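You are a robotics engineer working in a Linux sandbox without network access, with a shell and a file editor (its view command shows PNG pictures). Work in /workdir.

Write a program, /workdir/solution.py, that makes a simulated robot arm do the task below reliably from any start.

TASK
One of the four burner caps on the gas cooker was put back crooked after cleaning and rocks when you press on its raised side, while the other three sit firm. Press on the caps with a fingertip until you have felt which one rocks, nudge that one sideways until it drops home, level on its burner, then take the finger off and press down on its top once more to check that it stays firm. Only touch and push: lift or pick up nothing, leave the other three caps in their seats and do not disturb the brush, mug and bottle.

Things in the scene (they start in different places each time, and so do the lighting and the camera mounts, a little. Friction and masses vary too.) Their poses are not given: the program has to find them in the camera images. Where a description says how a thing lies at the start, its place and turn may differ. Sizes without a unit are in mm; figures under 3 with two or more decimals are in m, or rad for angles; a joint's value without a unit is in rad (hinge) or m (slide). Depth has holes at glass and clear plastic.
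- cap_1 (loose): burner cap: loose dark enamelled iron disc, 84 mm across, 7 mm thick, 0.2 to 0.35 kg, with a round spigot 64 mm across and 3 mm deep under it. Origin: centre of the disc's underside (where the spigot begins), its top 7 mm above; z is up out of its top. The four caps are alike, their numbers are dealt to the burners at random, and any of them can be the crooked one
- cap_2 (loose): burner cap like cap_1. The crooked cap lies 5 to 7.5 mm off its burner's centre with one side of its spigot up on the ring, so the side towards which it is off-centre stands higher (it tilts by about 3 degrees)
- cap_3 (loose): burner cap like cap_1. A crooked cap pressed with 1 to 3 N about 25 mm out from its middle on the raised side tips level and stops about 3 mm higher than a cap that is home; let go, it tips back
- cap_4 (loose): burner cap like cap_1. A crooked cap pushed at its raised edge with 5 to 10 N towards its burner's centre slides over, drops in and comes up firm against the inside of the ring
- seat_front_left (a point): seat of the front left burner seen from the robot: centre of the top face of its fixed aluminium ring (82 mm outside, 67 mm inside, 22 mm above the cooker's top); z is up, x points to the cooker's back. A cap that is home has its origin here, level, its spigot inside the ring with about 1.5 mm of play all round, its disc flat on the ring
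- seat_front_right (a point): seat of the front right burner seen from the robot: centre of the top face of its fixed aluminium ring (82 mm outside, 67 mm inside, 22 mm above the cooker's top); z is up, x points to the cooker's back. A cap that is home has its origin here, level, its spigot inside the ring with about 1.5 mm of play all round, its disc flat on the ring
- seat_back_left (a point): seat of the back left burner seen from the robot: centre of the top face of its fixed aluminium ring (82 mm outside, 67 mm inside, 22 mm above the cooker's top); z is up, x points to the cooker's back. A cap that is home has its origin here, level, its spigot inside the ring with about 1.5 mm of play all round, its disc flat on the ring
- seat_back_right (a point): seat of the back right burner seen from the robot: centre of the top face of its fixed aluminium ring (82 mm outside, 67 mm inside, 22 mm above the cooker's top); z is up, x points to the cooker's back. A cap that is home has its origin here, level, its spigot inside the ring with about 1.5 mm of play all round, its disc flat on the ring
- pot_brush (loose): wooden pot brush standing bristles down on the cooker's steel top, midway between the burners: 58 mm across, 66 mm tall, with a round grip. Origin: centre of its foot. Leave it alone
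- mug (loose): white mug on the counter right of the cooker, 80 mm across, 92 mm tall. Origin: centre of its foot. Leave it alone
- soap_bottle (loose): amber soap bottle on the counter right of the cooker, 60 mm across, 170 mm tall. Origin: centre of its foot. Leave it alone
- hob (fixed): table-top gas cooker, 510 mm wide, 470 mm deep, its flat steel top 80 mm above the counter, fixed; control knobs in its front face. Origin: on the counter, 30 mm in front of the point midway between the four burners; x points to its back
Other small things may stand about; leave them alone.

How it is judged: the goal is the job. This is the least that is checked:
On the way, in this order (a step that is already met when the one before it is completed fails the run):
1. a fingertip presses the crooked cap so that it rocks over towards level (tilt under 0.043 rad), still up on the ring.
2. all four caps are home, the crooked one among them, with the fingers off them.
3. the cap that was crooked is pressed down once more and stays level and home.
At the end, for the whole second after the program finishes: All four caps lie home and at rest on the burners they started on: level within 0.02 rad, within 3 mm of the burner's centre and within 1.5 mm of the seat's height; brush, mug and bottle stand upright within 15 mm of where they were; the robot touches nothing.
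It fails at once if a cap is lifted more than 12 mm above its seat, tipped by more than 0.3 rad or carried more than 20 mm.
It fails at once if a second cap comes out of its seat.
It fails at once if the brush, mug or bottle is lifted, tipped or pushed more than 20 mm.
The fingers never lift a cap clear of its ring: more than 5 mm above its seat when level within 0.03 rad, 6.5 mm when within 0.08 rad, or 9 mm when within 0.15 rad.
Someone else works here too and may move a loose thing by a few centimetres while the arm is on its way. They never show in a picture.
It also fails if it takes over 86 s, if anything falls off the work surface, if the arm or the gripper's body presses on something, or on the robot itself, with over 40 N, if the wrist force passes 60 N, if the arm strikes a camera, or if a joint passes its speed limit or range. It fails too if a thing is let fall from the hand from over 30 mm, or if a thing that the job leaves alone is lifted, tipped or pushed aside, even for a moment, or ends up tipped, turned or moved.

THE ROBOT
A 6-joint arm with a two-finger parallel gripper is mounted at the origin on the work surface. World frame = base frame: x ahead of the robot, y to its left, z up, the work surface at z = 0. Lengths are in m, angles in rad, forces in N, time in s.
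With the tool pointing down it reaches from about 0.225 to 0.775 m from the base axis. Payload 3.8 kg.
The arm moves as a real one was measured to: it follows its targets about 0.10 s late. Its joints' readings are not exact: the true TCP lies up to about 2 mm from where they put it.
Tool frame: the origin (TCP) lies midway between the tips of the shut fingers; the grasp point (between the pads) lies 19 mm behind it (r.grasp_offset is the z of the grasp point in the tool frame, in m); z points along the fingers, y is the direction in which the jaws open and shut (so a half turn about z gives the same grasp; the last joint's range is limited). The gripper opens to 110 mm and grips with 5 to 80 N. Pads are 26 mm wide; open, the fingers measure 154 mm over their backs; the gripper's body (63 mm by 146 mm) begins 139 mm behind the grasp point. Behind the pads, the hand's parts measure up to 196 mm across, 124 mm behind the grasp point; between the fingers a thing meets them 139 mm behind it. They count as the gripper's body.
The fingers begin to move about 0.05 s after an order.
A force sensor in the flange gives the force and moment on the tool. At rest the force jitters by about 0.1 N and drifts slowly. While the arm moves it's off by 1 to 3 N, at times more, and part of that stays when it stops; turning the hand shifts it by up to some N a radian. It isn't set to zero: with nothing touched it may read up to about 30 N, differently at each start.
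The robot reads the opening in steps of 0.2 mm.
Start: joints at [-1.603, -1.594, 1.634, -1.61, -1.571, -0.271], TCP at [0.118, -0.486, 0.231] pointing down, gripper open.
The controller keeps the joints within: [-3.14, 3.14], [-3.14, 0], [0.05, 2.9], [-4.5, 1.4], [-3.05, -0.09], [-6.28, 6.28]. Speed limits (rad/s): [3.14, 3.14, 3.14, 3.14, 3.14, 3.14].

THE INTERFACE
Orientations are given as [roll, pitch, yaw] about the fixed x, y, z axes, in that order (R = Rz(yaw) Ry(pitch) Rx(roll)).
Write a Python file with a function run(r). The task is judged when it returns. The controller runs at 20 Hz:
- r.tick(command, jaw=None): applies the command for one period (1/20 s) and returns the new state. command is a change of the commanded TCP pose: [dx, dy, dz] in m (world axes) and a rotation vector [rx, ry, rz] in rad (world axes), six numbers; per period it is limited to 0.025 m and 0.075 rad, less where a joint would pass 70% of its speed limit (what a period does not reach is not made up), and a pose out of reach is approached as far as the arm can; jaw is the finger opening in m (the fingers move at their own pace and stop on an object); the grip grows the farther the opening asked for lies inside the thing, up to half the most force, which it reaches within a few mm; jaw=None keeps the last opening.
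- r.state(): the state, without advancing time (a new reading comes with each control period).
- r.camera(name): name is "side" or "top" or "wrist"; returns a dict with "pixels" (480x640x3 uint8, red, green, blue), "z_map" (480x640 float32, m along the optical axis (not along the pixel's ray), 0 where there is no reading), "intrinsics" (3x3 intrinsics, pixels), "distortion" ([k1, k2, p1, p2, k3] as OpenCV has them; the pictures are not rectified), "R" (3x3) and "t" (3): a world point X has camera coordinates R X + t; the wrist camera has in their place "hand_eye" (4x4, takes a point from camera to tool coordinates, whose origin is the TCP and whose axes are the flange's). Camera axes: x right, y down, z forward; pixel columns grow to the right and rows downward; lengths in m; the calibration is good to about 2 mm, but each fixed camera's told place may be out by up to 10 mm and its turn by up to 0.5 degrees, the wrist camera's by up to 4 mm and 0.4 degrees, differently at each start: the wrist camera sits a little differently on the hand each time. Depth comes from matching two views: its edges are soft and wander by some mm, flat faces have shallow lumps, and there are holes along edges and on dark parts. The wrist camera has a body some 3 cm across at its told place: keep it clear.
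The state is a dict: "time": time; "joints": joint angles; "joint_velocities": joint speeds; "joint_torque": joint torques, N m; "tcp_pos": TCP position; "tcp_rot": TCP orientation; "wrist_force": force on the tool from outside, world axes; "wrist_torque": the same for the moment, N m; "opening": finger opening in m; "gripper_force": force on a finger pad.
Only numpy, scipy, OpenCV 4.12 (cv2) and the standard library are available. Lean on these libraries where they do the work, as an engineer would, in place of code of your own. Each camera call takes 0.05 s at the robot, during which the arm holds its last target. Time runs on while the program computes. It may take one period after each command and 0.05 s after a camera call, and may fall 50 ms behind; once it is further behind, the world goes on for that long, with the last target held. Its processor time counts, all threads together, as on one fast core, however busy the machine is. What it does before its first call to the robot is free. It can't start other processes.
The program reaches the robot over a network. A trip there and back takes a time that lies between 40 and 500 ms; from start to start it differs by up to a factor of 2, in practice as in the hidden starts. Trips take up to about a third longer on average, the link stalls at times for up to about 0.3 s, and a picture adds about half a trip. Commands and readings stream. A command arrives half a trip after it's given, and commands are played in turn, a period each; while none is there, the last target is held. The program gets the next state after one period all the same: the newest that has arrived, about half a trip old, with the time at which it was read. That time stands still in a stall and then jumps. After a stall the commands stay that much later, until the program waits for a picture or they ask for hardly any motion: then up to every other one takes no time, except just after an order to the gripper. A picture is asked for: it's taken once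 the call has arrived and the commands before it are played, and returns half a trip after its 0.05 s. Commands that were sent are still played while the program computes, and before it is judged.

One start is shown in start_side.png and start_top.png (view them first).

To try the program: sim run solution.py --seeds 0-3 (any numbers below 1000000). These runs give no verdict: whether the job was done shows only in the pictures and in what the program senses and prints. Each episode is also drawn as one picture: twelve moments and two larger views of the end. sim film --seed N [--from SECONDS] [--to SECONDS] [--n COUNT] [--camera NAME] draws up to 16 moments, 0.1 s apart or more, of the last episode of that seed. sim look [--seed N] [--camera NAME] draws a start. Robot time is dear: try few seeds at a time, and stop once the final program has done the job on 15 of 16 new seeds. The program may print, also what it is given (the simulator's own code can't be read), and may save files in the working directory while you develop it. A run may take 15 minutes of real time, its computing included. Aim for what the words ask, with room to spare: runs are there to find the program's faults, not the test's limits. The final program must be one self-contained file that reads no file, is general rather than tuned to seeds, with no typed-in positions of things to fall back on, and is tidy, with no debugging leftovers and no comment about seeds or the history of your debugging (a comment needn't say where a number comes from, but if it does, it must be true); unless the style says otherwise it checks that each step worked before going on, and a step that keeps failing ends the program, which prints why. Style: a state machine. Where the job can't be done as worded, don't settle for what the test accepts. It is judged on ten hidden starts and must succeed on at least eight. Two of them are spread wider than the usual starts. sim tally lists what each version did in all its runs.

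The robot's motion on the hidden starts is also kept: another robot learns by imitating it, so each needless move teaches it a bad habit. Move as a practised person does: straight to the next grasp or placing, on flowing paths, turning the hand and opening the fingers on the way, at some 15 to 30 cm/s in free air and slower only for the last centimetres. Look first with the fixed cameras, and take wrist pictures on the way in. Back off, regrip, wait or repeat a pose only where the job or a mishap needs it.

View /workdir/start_side.png

View /workdir/start_top.png

```bash
cd /workdir; ls -la; sim --help; sim run --help; sim look --help; sim film --help; nproc
```

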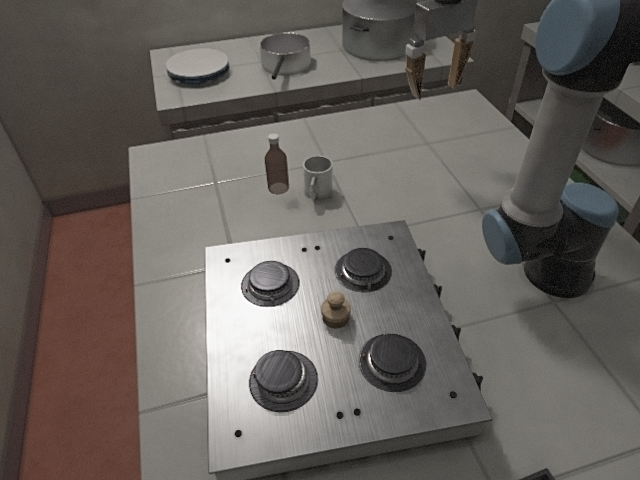

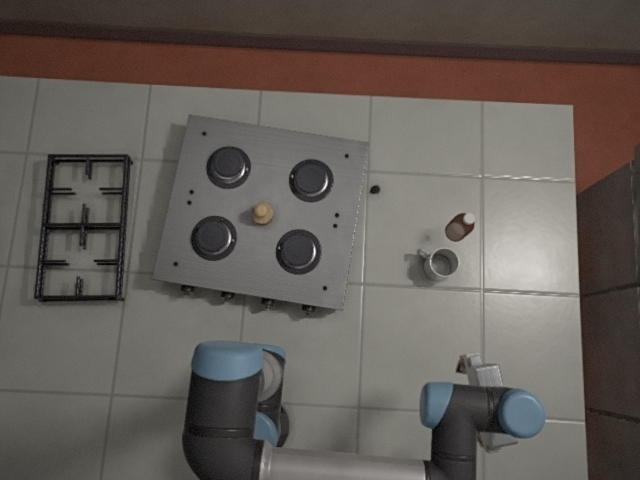

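```text
total 772
drwxr-xr-x  3 agent agent   4096 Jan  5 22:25 .
drwxr-xr-x 23 root  root    4096 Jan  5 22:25 ..
drwxr-xr-x  2 agent agent   4096 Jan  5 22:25 pics
-rw-r--r--  1 agent agent 407800 Jan  1  1970 start_side.png
-rw-r--r--  1 agent agent 367591 Jan  1  1970 start_top.png
usage: sim [-h] {run,look,film,tally} ...

positional arguments:
  {run,look,film,tally}

options:
  -h, --help            show this help message and exit
usage: sim run [-h] [--seeds SEEDS] [--film] program

positional arguments:
  program

options:
  -h, --help     show this help message and exit
  --seeds SEEDS
  --film
usage: sim look [-h] [--seed SEED] [--camera CAMERA]

options:
  -h, --help       show this help message and exit
  --seed SEED
  --camera CAMERA
usage: sim film [-h] [--seed SEED] [--from START] [--to STOP] [--n N]
                [--camera CAMERA]

options:
  -h, --help       show this help message and exit
  --seed SEED
  --from START
  --to STOP
  --n N
  --camera CAMERA
4
```

```bash
cd /workdir; mkdir -p d; cat > probe0.py <<'E'
import numpy as np, pickle, time, os
def run(r):
    s=r.state(); print(s)
    out={'s':s}
    for n in ('top','side','wrist'):
        out[n]=r.camera(n); print(n, r.state()['time'], {k:v for k,v in out[n].items() if k not in('pixels','z_map')})
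    print(r.grasp_offset, [a for a in dir(r) if not a.startswith('_')])
    pickle.dump(out,open('d/p0_%d.pkl'%(abs(s['wrist_force'][0])*1e5),'wb'))
E
sim run probe0.py --seeds 0-3; ls d pics; python3 -c "import matplotlib; print(1)"
```

```text
seed 0: ran (1.67 s)
  peaks (forces smoothed over 0.04 s; joint_speed as a share of its limit): {'wrist_N': 0.02, 'joint_speed': 0.0}
  printed:
    {'time': 0.0, 'joints': array([-1.603308, -1.594296,  1.633812, -1.610304, -1.5708  , -0.271308]), 'joint_velocities': array([ 0.00135029, -0.00119263, -0.00250749, -0.0017801 , -0.00203589,
            0.00010278]), 'joint_torque': array([ 2.06251651e-02, -2.33553773e+01, -2.45633688e+01, -2.84089800e+00,
           -1.52210787e-02,  1.01069918e-02]), 'tcp_pos': array([ 0.11826967, -0.48580589,  0.23109558]), 'tcp_rot': array([-3.14159135e+00, -9.00659955e-06,  1.80959265e+00]), 'wrist_force': array([  9.28027162,  17.93217735, -30.04248779]), 'wrist_torque': array([ 0.59665479, -0.61041868, -0.17953553]), 'gripper_force': 0.0, 'opening': 0.110532}
    top 0.0917 {'intrinsics': array([[575.49713063,   0.        , 327.53707787],
           [  0.        , 575.49713063, 230.34472596],
           [  0.        ,   0.        ,   1.        ]]), 'distortion': array([0.03837164, 0.        , 0.        , 0.        , 0.        ]), 'R': array([[-0.0224911 , -0.99974359, -0.00262581],
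           [-0.97396989,  0.02250369, -0.22555763],
           [ 0.22555889, -0.00251558, -0.97422629]]), 't': array([-0.16545102,  0.54031963,  1.51402849])}
    side 0.2083 {'intrinsics': array([[510.57554507,   0.        , 327.2098831 ],
           [  0.        , 510.57554507, 242.28047309],
           [  0.        ,   0.        ,   1.        ]]), 'distortion': array([0.00880991, 0.        , 0.        , 0.        , 0.        ]), 'R': array([[-0.96663168,  0.25546307,  0.01902145],
           [ 0.1648967 ,  0.67732714, -0.71696375],
           [-0.1960415 , -0.6899033 , -0.69685089]]), 't': array([0.55460549, 0.0919276 , 1.18180855])}
    wrist 0.35 {'intrinsics': array([[336.78782189,   0.        , 325.98386954],
           [  0.        , 336.78782189, 238.6907278 ],
           [  0.        ,   0.        ,   1.        ]]), 'distortion': array([-0.03728843,  0.        ,  0.        ,  0.        ,  0.        ]), 'hand_eye': array([[ 1.13325043e-03,  9.68744349e-01,  2.48058665e-01,
            -8.24500752e-02],
           [-9.99999269e-01,  9.93277543e-04,  6.89423979e-04,
             2.36123924e-02],
           [ 4.21484483e-04, -2.48059265e-01,  9.68744767e-01,
            -2.21531638e-01],
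           [ 0.00000000e+00,  0.00000000e+00,  0.00000000e+00,
             1.00000000e+00]])}
    -0.0189 ['PlanningError', 'camera', 'grasp_offset', 'state', 'tick']
seed 1: ran (1.66 s)
  peaks (forces smoothed over 0.04 s; joint_speed as a share of its limit): {'wrist_N': 0.02, 'joint_speed': 0.0}
  printed:
    {'time': 0.0, 'joints': array([-1.603296, -1.594296,  1.6338  , -1.610304, -1.5708  , -0.271296]), 'joint_velocities': array([-0.00077047,  0.00030235, -0.00205517, -0.00063137,  0.0038655 ,
            0.00277868]), 'joint_torque': array([ 2.60906855e-02, -2.33884273e+01, -2.45508945e+01, -2.83715505e+00,
            1.26299968e-02,  2.34960219e-02]), 'tcp_pos': array([ 0.11827536, -0.48580875,  0.23110148]), 'tcp_rot': array([-3.14158813e+00,  2.55450898e-06,  1.80959265e+00]), 'wrist_force': array([  2.6967811 , -17.02718112,  -7.74502471]), 'wrist_torque': array([-0.21132623, -0.00279858, -0.06021199]), 'gripper_force': 0.0, 'opening': 0.110532}
    top 0.0917 {'intrinsics': array([[575.49713063,   0.        , 327.53707787],
           [  0.        , 575.49713063, 230.34472596],
           [  0.        ,   0.        ,   1.        ]]), 'distortion': array([0.03837164, 0.        , 0.        , 0.        , 0.        ]), 'R': array([[-0.03389962, -0.99936038, -0.01138597],
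           [-0.97253809,  0.03561026, -0.23000343],
           [ 0.23026177,  0.00327626, -0.97312321]]), 't': array([-0.13815797,  0.53057868,  1.53579631])}
    side 0.2083 {'intrinsics': array([[510.57554507,   0.        , 327.2098831 ],
           [  0.        , 510.57554507, 242.28047309],
           [  0.        ,   0.        ,   1.        ]]), 'distortion': array([0.00880991, 0.        , 0.        , 0.        , 0.        ]), 'R': array([[-0.95692679,  0.28994223, -0.01498709],
           [ 0.21328599,  0.66703142, -0.71384745],
           [-0.19697767, -0.68629628, -0.70014085]]), 't': array([0.55156784, 0.0611063 , 1.20403095])}
    wrist 0.3417 {'intrinsics': array([[336.78782189,   0.        , 325.98386954],
           [  0.        , 336.78782189, 238.6907278 ],
           [  0.        ,   0.        ,   1.        ]]), 'distortion': array([-0.03728843,  0.        ,  0.        ,  0.        ,  0.        ]), 'hand_eye': array([[ 1.13325043e-03,  9.68744349e-01,  2.48058665e-01,
            -8.24499780e-02],
           [-9.99999269e-01,  9.93277543e-04,  6.89423979e-04,
             2.36114561e-02],
           [ 4.21484483e-04, -2.48059265e-01,  9.68744767e-01,
            -2.21534960e-01],
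           [ 0.00000000e+00,  0.00000000e+00,  0.00000000e+00,
             1.00000000e+00]])}
    -0.0189 ['PlanningError', 'camera', 'grasp_offset', 'state', 'tick']
seed 2: ran (1.8 s)
  peaks (forces smoothed over 0.04 s; joint_speed as a share of its limit): {'wrist_N': 0.03, 'joint_speed': 0.0}
  printed:
    {'time': 0.0, 'joints': array([-1.603296, -1.594296,  1.6338  , -1.610304, -1.5708  , -0.271296]), 'joint_velocities': array([-0.0011529 , -0.0016124 ,  0.00251388,  0.00060277,  0.0023795 ,
           -0.00215224]), 'joint_torque': array([ 2.07157072e-02, -2.34106438e+01, -2.45643537e+01, -2.84140045e+00,
           -1.29341318e-02, -1.81296213e-02]), 'tcp_pos': array([ 0.11827536, -0.48580875,  0.23110148]), 'tcp_rot': array([-3.14158813e+00,  2.55450898e-06,  1.80959265e+00]), 'wrist_force': array([ -0.69300816,  -6.54439526, -25.7635313 ]), 'wrist_torque': array([ 0.00162495,  0.38729483, -0.09771796]), 'gripper_force': 0.0, 'opening': 0.110532}
    top 0.2167 {'intrinsics': array([[575.49713063,   0.        , 327.53707787],
           [  0.        , 575.49713063, 230.34472596],
           [  0.        ,   0.        ,   1.        ]]), 'distortion': array([0.03837164, 0.        , 0.        , 0.        , 0.        ]), 'R': array([[-0.070192  , -0.99753193,  0.00177111],
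           [-0.97068886,  0.06789383, -0.23055057],
           [ 0.2298613 , -0.017902  , -0.97305873]]), 't': array([-0.13784476,  0.55236846,  1.54023175])}
    side 0.35 {'intrinsics': array([[510.57554507,   0.        , 327.2098831 ],
           [  0.        , 510.57554507, 242.28047309],
           [  0.        ,   0.        ,   1.        ]]), 'distortion': array([0.00880991, 0.        , 0.        , 0.        , 0.        ]), 'R': array([[-0.97030663,  0.24187117,  0.00184008],
           [ 0.16980635,  0.68658477, -0.70694212],
           [-0.17225229, -0.68563817, -0.70726901]]), 't': array([0.57347896, 0.08809209, 1.21108918])}
    wrist 0.475 {'intrinsics': array([[336.78782189,   0.        , 325.98386954],
           [  0.        , 336.78782189, 238.6907278 ],
           [  0.        ,   0.        ,   1.        ]]), 'distortion': array([-0.03728843,  0.        ,  0.        ,  0.        ,  0.        ]), 'hand_eye': array([[ 1.13325043e-03,  9.68744349e-01,  2.48058665e-01,
            -8.24464082e-02],
           [-9.99999269e-01,  9.93277543e-04,  6.89423979e-04,
             2.36106172e-02],
           [ 4.21484483e-04, -2.48059265e-01,  9.68744767e-01,
            -2.21538650e-01],
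           [ 0.00000000e+00,  0.00000000e+00,  0.00000000e+00,
             1.00000000e+00]])}
    -0.0189 ['PlanningError', 'camera', 'grasp_offset', 'state', 'tick']
seed 3: ran (1.75 s)
  peaks (forces smoothed over 0.04 s; joint_speed as a share of its limit): {'wrist_N': 0.03, 'joint_speed': 0.0}
  printed:
    {'time': 0.0, 'joints': array([-1.603296, -1.594296,  1.6338  , -1.610304, -1.570788, -0.271296]), 'joint_velocities': array([-1.65795614e-03,  1.29402688e-03,  8.99290235e-04,  1.21324084e-03,
           -8.45969996e-05, -1.43205145e-03]), 'joint_torque': array([-3.78977371e-04, -2.34479699e+01, -2.45700318e+01, -2.81312434e+00,
           -1.04076089e-03, -3.58887864e-03]), 'tcp_pos': array([ 0.11827945, -0.48580889,  0.23110148]), 'tcp_rot': array([3.14158562e+00, 5.77027209e-06, 1.80959265e+00]), 'wrist_force': array([ 8.44338691, -0.06221348,  0.73330085]), 'wrist_torque': array([ 0.00145932, -0.10716772, -0.06683623]), 'gripper_force': 0.0, 'opening': 0.110532}
    top 0.1167 {'intrinsics': array([[575.49713063,   0.        , 327.53707787],
           [  0.        , 575.49713063, 230.34472596],
           [  0.        ,   0.        ,   1.        ]]), 'distortion': array([0.03837164, 0.        , 0.        , 0.        , 0.        ]), 'R': array([[ 0.07096337, -0.99742573,  0.01030103],
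           [-0.97595207, -0.07156209, -0.20590392],
           [ 0.20611103,  0.00455832, -0.97851799]]), 't': array([-0.19269882,  0.50434954,  1.55167397])}
    side 0.275 {'intrinsics': array([[510.57554507,   0.        , 327.2098831 ],
           [  0.        , 510.57554507, 242.28047309],
           [  0.        ,   0.        ,   1.        ]]), 'distortion': array([0.00880991, 0.        , 0.        , 0.        , 0.        ]), 'R': array([[-0.967418  ,  0.2531627 ,  0.0033242 ],
           [ 0.16854937,  0.65376892, -0.73768374],
           [-0.18892727, -0.71308824, -0.67513824]]), 't': array([0.54350817, 0.1090579 , 1.18915273])}
    wrist 0.4167 {'intrinsics': array([[336.78782189,   0.        , 325.98386954],
           [  0.        , 336.78782189, 238.6907278 ],
           [  0.        ,   0.        ,   1.        ]]), 'distortion': array([-0.03728843,  0.        ,  0.        ,  0.        ,  0.        ]), 'hand_eye': array([[ 1.13325043e-03,  9.68744349e-01,  2.48058665e-01,
            -8.24485261e-02],
           [-9.99999269e-01,  9.93277543e-04,  6.89423979e-04,
             2.36119107e-02],
           [ 4.21484483e-04, -2.48059265e-01,  9.68744767e-01,
            -2.21533692e-01],
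           [ 0.00000000e+00,  0.00000000e+00,  0.00000000e+00,
             1.00000000e+00]])}
    -0.0189 ['PlanningError', 'camera', 'grasp_offset', 'state', 'tick']
4 run
d:
p0_269678.pkl
p0_69300.pkl
p0_844338.pkl
p0_928027.pkl

pics:
Traceback (most recent call last):
  File "<string>", line 1, in <module>
    import matplotlib; print(1)
    ^^^^^^^^^^^^^^^^^
ModuleNotFoundError: No module named 'matplotlib'
```

```bash
cd /workdir; cat > an0.py <<'E'
import numpy as np, pickle, glob, cv2
def cloud(c,R=None,t=None):
    u,v=np.meshgrid(np.arange(640.),np.arange(480.))
    n=cv2.undistortPoints(np.stack([u,v],-1).reshape(-1,1,2),c['intrinsics'],c['distortion']).reshape(480,640,2)
    z=c['z_map'];P=np.dstack([n*z[...,None],z])
    return (P-c['t'])@c['R']
rows=[]
for f in sorted(glob.glob('d/p0*'))[:2]:
    o=pickle.load(open(f,'rb'))
    for n in('top','side'):
        c=o[n];W=cloud(c)
        h=cv2.applyColorMap(np.clip((W[...,2]-0.06)/0.07*255,0,255).astype('uint8'),cv2.COLORMAP_TURBO);h[c['z_map']==0]=0
        rows.append(np.hstack([c['pixels'][...,::-1],h]))
cv2.imwrite('v.png',np.vstack(rows))
cv2.imwrite('w.png',o['wrist']['pixels'][...,::-1])
E
python3 an0.py
```

View /workdir/v.png

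View /workdir/w.png

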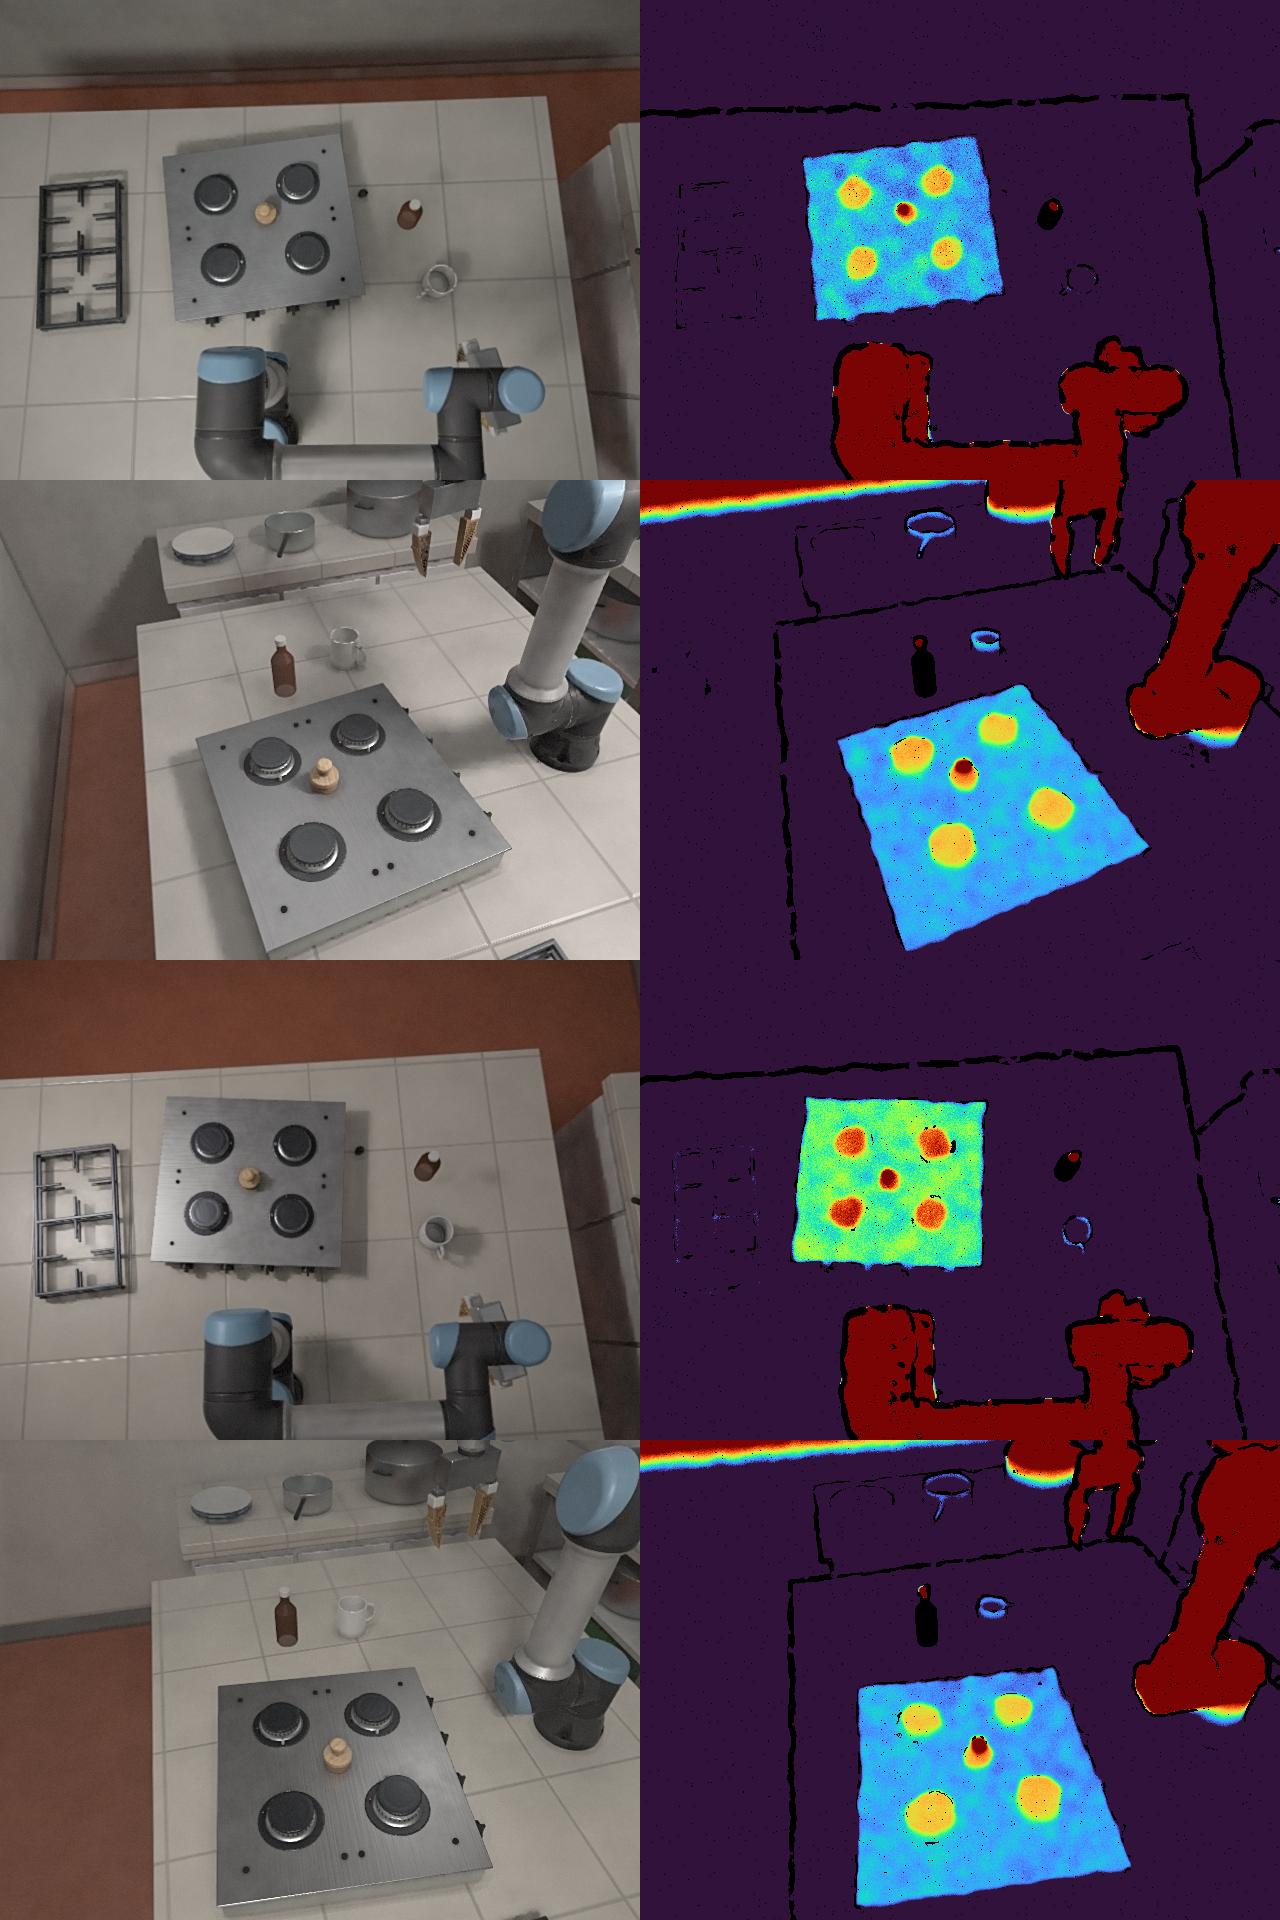

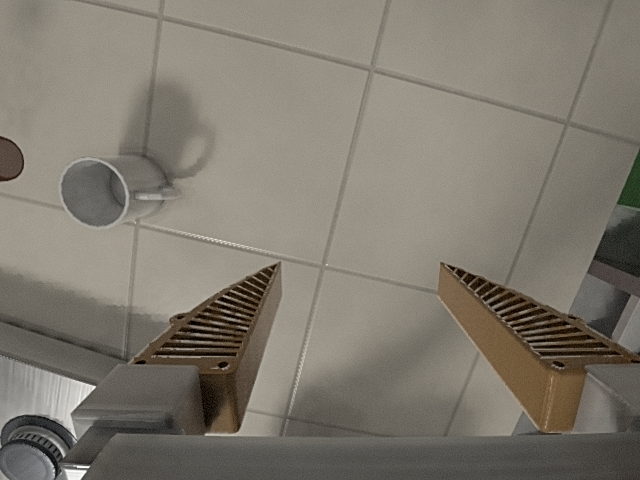

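```bash
cd /workdir; cat > an1.py <<'E'
import numpy as np, pickle, glob, cv2
from scipy import ndimage as ni
from an0 import cloud
def burners(c):
    W=cloud(c);ok=c['z_map']>0
    m=ok&(abs(W[...,2]-.08)<.02)&(np.hypot(W[...,0],W[...,1])<1.1)&(W[...,0]>.1)
    l,n=ni.label(m);m=l==np.argmax(np.bincount(l[l>0]))
    P=W[m]
    for i in range(3):
        A=np.c_[P[:,:2],np.ones(len(P))];k=np.linalg.lstsq(A,P[:,2],rcond=None)[0];P=P[abs(A@k-P[:,2])<.005]
    h=W[...,2]-W[...,:2]@k[:2]-k[2]
    l,n=ni.label(ni.binary_fill_holes(m)&ok&(h>.02))
    out=[]
    for i in range(1,n+1):
        if (l==i).sum()>100: out.append((W[l==i].mean(0),np.percentile(h[l==i],[50,95])))
    return k,out
if __name__=='__main__':
  rows=[]
  for f in sorted(glob.glob('d/p0*')):
    o=pickle.load(open(f,'rb'))
    for n in('top','side'):
        c=o[n];k,b=burners(c);print(f,n,k.round(4));row=[]
        for p,h in sorted(b,key=lambda q:(q[0][0]>.53,q[0][1])):
            print('   ',p.round(4),h.round(4))
            if h[1]>.045: continue
            uv=cv2.projectPoints(p[None],cv2.Rodrigues(c['R'])[0],c['t'],c['intrinsics'],c['distortion'])[0].ravel()
            s=60 if n=='top' else 80
            row.append(cv2.resize(cv2.getRectSubPix(c['pixels'][...,::-1].copy(),(s,s),tuple(uv.round()+.5)),(240,240),interpolation=cv2.INTER_CUBIC))
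        rows.append(np.hstack(row))
  im=np.vstack([np.hstack(rows[i:i+2]) for i in range(0,8,2)])
  cv2.imwrite('v.png',(255*(im/255)**.7).astype('uint8'))
E
python3 an1.py
```

View /workdir/v.png

```text
d/p0_269678.pkl top [-0.0029  0.0065  0.0782]
    [ 0.4572 -0.0974  0.1042] [0.0278 0.035 ]
    [0.4375 0.1282 0.1053] [0.0277 0.0334]
    [ 0.6582 -0.0777  0.1058] [0.0304 0.0372]
    [0.5695 0.0085 0.1171] [0.0379 0.0646]
    [0.6329 0.1488 0.105 ] [0.0274 0.0346]
d/p0_269678.pkl side [-0.0027 -0.0021  0.078 ]
    [ 0.4699 -0.1121  0.1033] [0.0266 0.0301]
    [0.4471 0.1177 0.1044] [0.0283 0.0315]
    [ 0.6666 -0.095   0.1057] [0.03   0.0338]
    [ 0.5825 -0.0011  0.1162] [0.0355 0.0644]
    [0.6454 0.1385 0.1043] [0.0288 0.032 ]
d/p0_69300.pkl top [0.0011 0.0028 0.0876]
    [ 0.4727 -0.0711  0.1157] [0.0278 0.0342]
    [0.4929 0.1508 0.1202] [0.0322 0.0398]
    [ 0.6691 -0.0926  0.1176] [0.0293 0.0379]
    [0.5719 0.0352 0.1293] [0.0389 0.0647]
    [0.6891 0.1345 0.1164] [0.0276 0.035 ]
d/p0_69300.pkl side [0.0064 0.0025 0.0718]
    [ 0.4759 -0.0591  0.1027] [0.0286 0.0322]
    [0.4962 0.1627 0.1046] [0.03   0.0336]
    [ 0.6735 -0.0778  0.103 ] [0.0275 0.031 ]
    [0.5816 0.047  0.1158] [0.0351 0.0638]
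    [0.6961 0.1482 0.1043] [0.028  0.0311]
d/p0_844338.pkl top [-0.003  -0.0028  0.0884]
    [ 0.4235 -0.1374  0.1182] [0.0306 0.0384]
    [ 0.5081 -0.0083  0.1283] [0.039  0.0652]
    [0.4183 0.0958 0.1164] [0.0297 0.0367]
    [ 0.6213 -0.1302  0.1137] [0.0265 0.0335]
    [0.6148 0.0951 0.1138] [0.0274 0.0339]
d/p0_844338.pkl side [ 0.001  -0.0075  0.0802]
    [ 0.4264 -0.1242  0.111 ] [0.03   0.0355]
    [0.5119 0.0101 0.1191] [0.0346 0.0612]
    [0.42   0.1108 0.1076] [0.0281 0.032 ]
    [ 0.6234 -0.1181  0.109 ] [0.0276 0.0309]
    [0.619  0.1125 0.1083] [0.0287 0.0318]
d/p0_928027.pkl top [0.0001 0.002  0.0831]
    [ 0.423  -0.2208  0.1123] [0.0299 0.0366]
    [0.455  0.0054 0.1117] [0.0282 0.0369]
    [ 0.6201 -0.2474  0.1119] [0.0296 0.0364]
    [ 0.5343 -0.1039  0.1216] [0.0365 0.0599]
    [ 0.6493 -0.0169  0.1117] [0.0288 0.0356]
d/p0_928027.pkl side [-0.0046  0.0027  0.0752]
    [ 0.4167 -0.2167  0.0999] [0.0274 0.0311]
    [0.4487 0.0077 0.1022] [0.0293 0.0336]
    [ 0.6172 -0.2419  0.0979] [0.0262 0.0307]
    [ 0.5307 -0.0962  0.111 ] [0.0346 0.0617]
    [ 0.6424 -0.0124  0.0998] [0.0278 0.0317]
```

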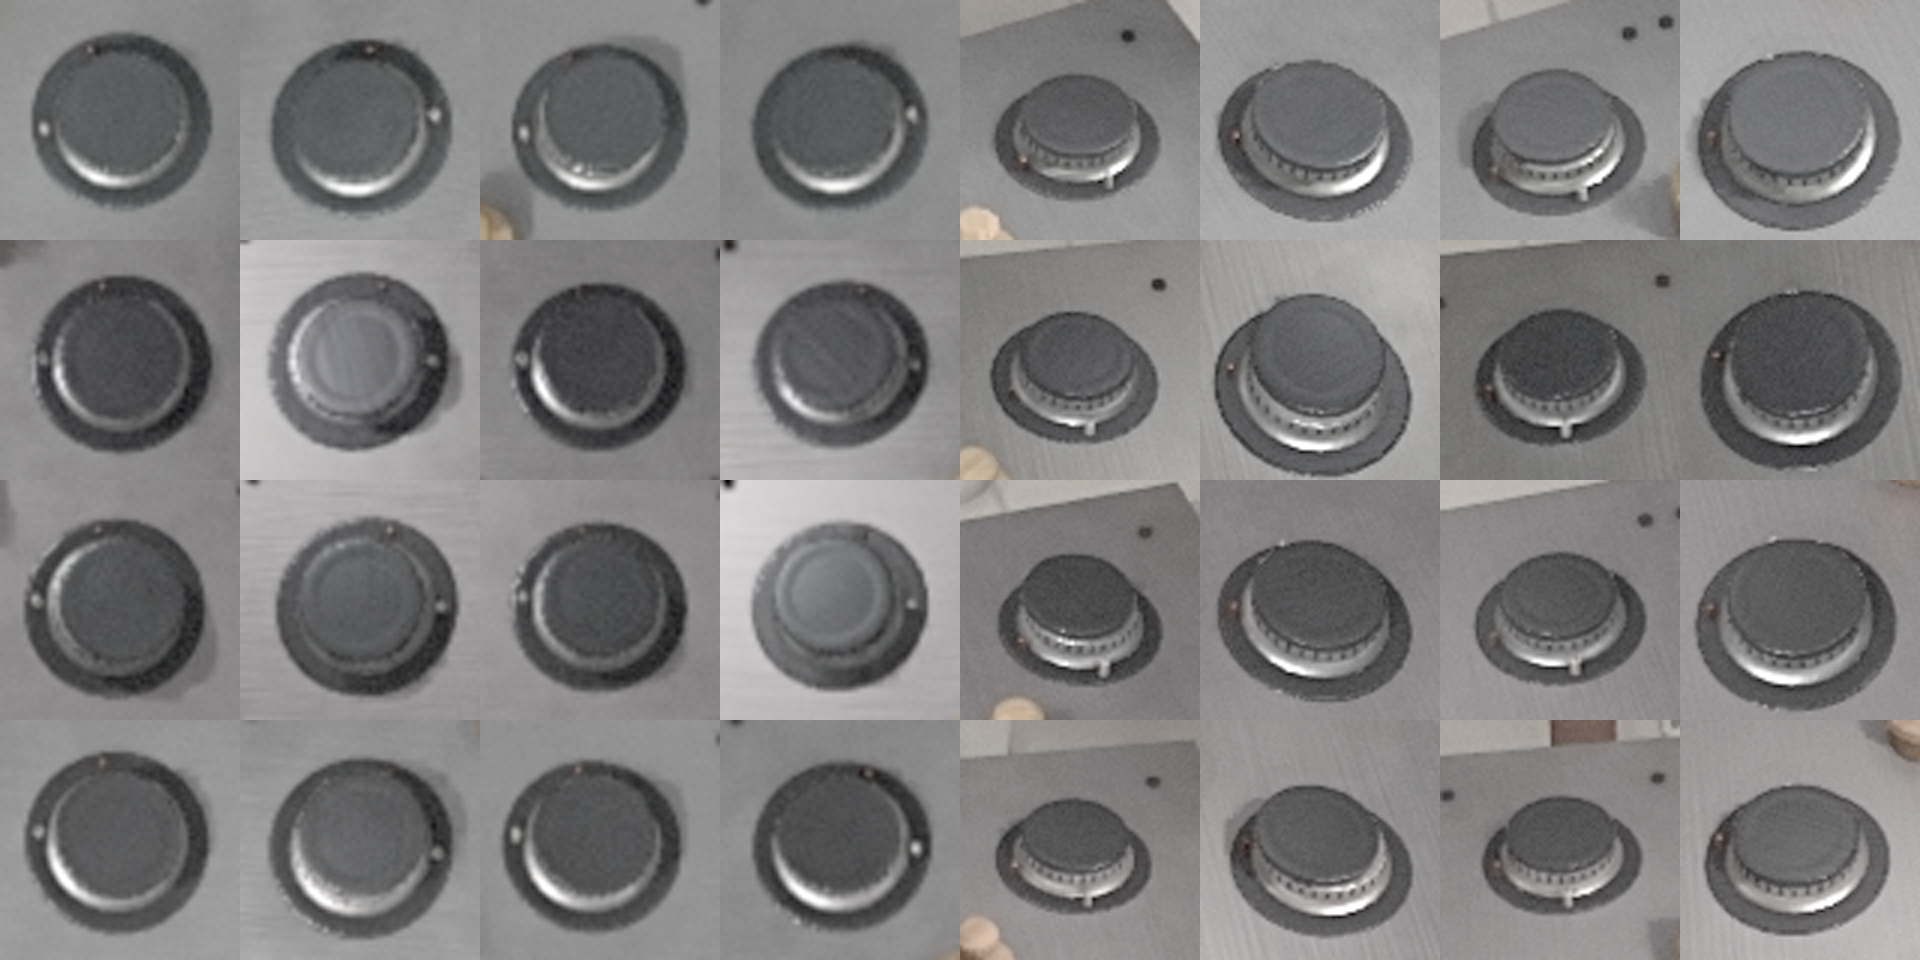

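```bash
cd /workdir; cat > probe1.py <<'E'
import numpy as np, pickle, cv2
from scipy import ndimage as ni
def cloud(c):
    u,v=np.meshgrid(np.arange(640.),np.arange(480.))
    n=cv2.undistortPoints(np.stack([u,v],-1).reshape(-1,1,2),c['intrinsics'],c['distortion']).reshape(480,640,2)
    z=c['z_map'];P=np.dstack([n*z[...,None],z])
    return (P-c['t'])@c['R']
def burners(c):
    W=cloud(c);ok=c['z_map']>0
    m=ok&(abs(W[...,2]-.08)<.02)&(np.hypot(W[...,0],W[...,1])<1.1)&(W[...,0]>.1)
    l,n=ni.label(m);m=l==np.argmax(np.bincount(l[l>0]))
    P=W[m]
    for i in range(3):
        A=np.c_[P[:,:2],np.ones(len(P))];k=np.linalg.lstsq(A,P[:,2],rcond=None)[0];P=P[abs(A@k-P[:,2])<.005]
    h=W[...,2]-W[...,:2]@k[:2]-k[2]
    l,n=ni.label(ni.binary_fill_holes(m)&ok&(h>.02))
    return [W[l==i].mean(0) for i in range(1,n+1) if (l==i).sum()>300 and np.percentile(h[l==i],95)<.045]
def run(r):
    s=r.state();out={'s':s,'w':[],'log':[]};name='d/p1_%d.pkl'%(abs(s['wrist_force'][0])*1e5);print(name)
    for n in ('top','side'): out[n]=r.camera(n)
    B=np.array(burners(out['side']));d=B-B.mean(0);B=B[np.argsort(np.arctan2(d[:,1],d[:,0]))];out['B']=B
    q=np.r_[s['tcp_pos'],s['tcp_rot'][2]]
    def step(t,tag=''):
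        d=t-q;q[:]=t;s=r.tick([*d[:3],0,0,d[3]],jaw=0.)
        out['log'].append((tag,q.copy(),s));return s
    def go(t,v=.25):
        t=np.array(t);a=q.copy();n=int(max(np.linalg.norm((t-a)[:3])/v*1.5,abs(t-a)[3]*1.3,.5)*20)
        for i in range(1,n+1):
            u=i/n;step(a+(t-a)*u*u*(3-2*u),'go')
    def pic():
        c=r.camera('wrist');s0=r.state()
        for i in range(5):step(q.copy(),'hold')
        c2=r.camera('wrist')
        out['w'].append((c,s0,c2,r.state(),q.copy()))
    m=B.mean(0)
    go([m[0]-.07,m[1],.28,np.pi]);pic()
    for i,b in enumerate(B):
        go([b[0]-.03,b[1],.17,np.pi+[0,.6,0,-.6][i]]);pic()
        if i in(0,2):
            go([b[0],b[1],.118,q[3]],.1)
            F=[step(q.copy(),'hold')['wrist_force'] for _ in range(12)];f0=np.mean(F[-4:],0)
            for k in range(100):
                s=step(q-[0,0,.0002,0],'down%d'%i)
                if s['wrist_force'][2]-f0[2]>4:break
            for k in range(12):step(q.copy(),'stay%d'%i)
            for k in range(15):step(q+[0,0,.0002,0],'up%d'%i)
            go([b[0],b[1],.17,q[3]],.1)
    pickle.dump(out,open(name,'wb'))
E
sim run probe1.py --seeds 1-3; ls pics
```

```text
seed 1: ran (24.88 s)
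  peaks (forces smoothed over 0.04 s; joint_speed as a share of its limit): {'wrist_N': 8.89, 'joint_speed': 0.33}
  printed:
    d/p1_269678.pkl
seed 2: ran (25.65 s)
  peaks (forces smoothed over 0.04 s; joint_speed as a share of its limit): {'wrist_N': 11.62, 'joint_speed': 0.33}
  printed:
    d/p1_69300.pkl
seed 3: ran (24.82 s, 0.06 s of it while the program computed)
  peaks (forces smoothed over 0.04 s; joint_speed as a share of its limit): {'wrist_N': 9.5, 'joint_speed': 0.34}
  printed:
    d/p1_844338.pkl
seed 1 drawn, picture: /workdir/pics/film_7_1.png
seed 2 drawn, picture: /workdir/pics/film_7_2.png
seed 3 drawn, picture: /workdir/pics/film_7_3.png
3 run
film_7_1.png
film_7_2.png
film_7_3.png
```

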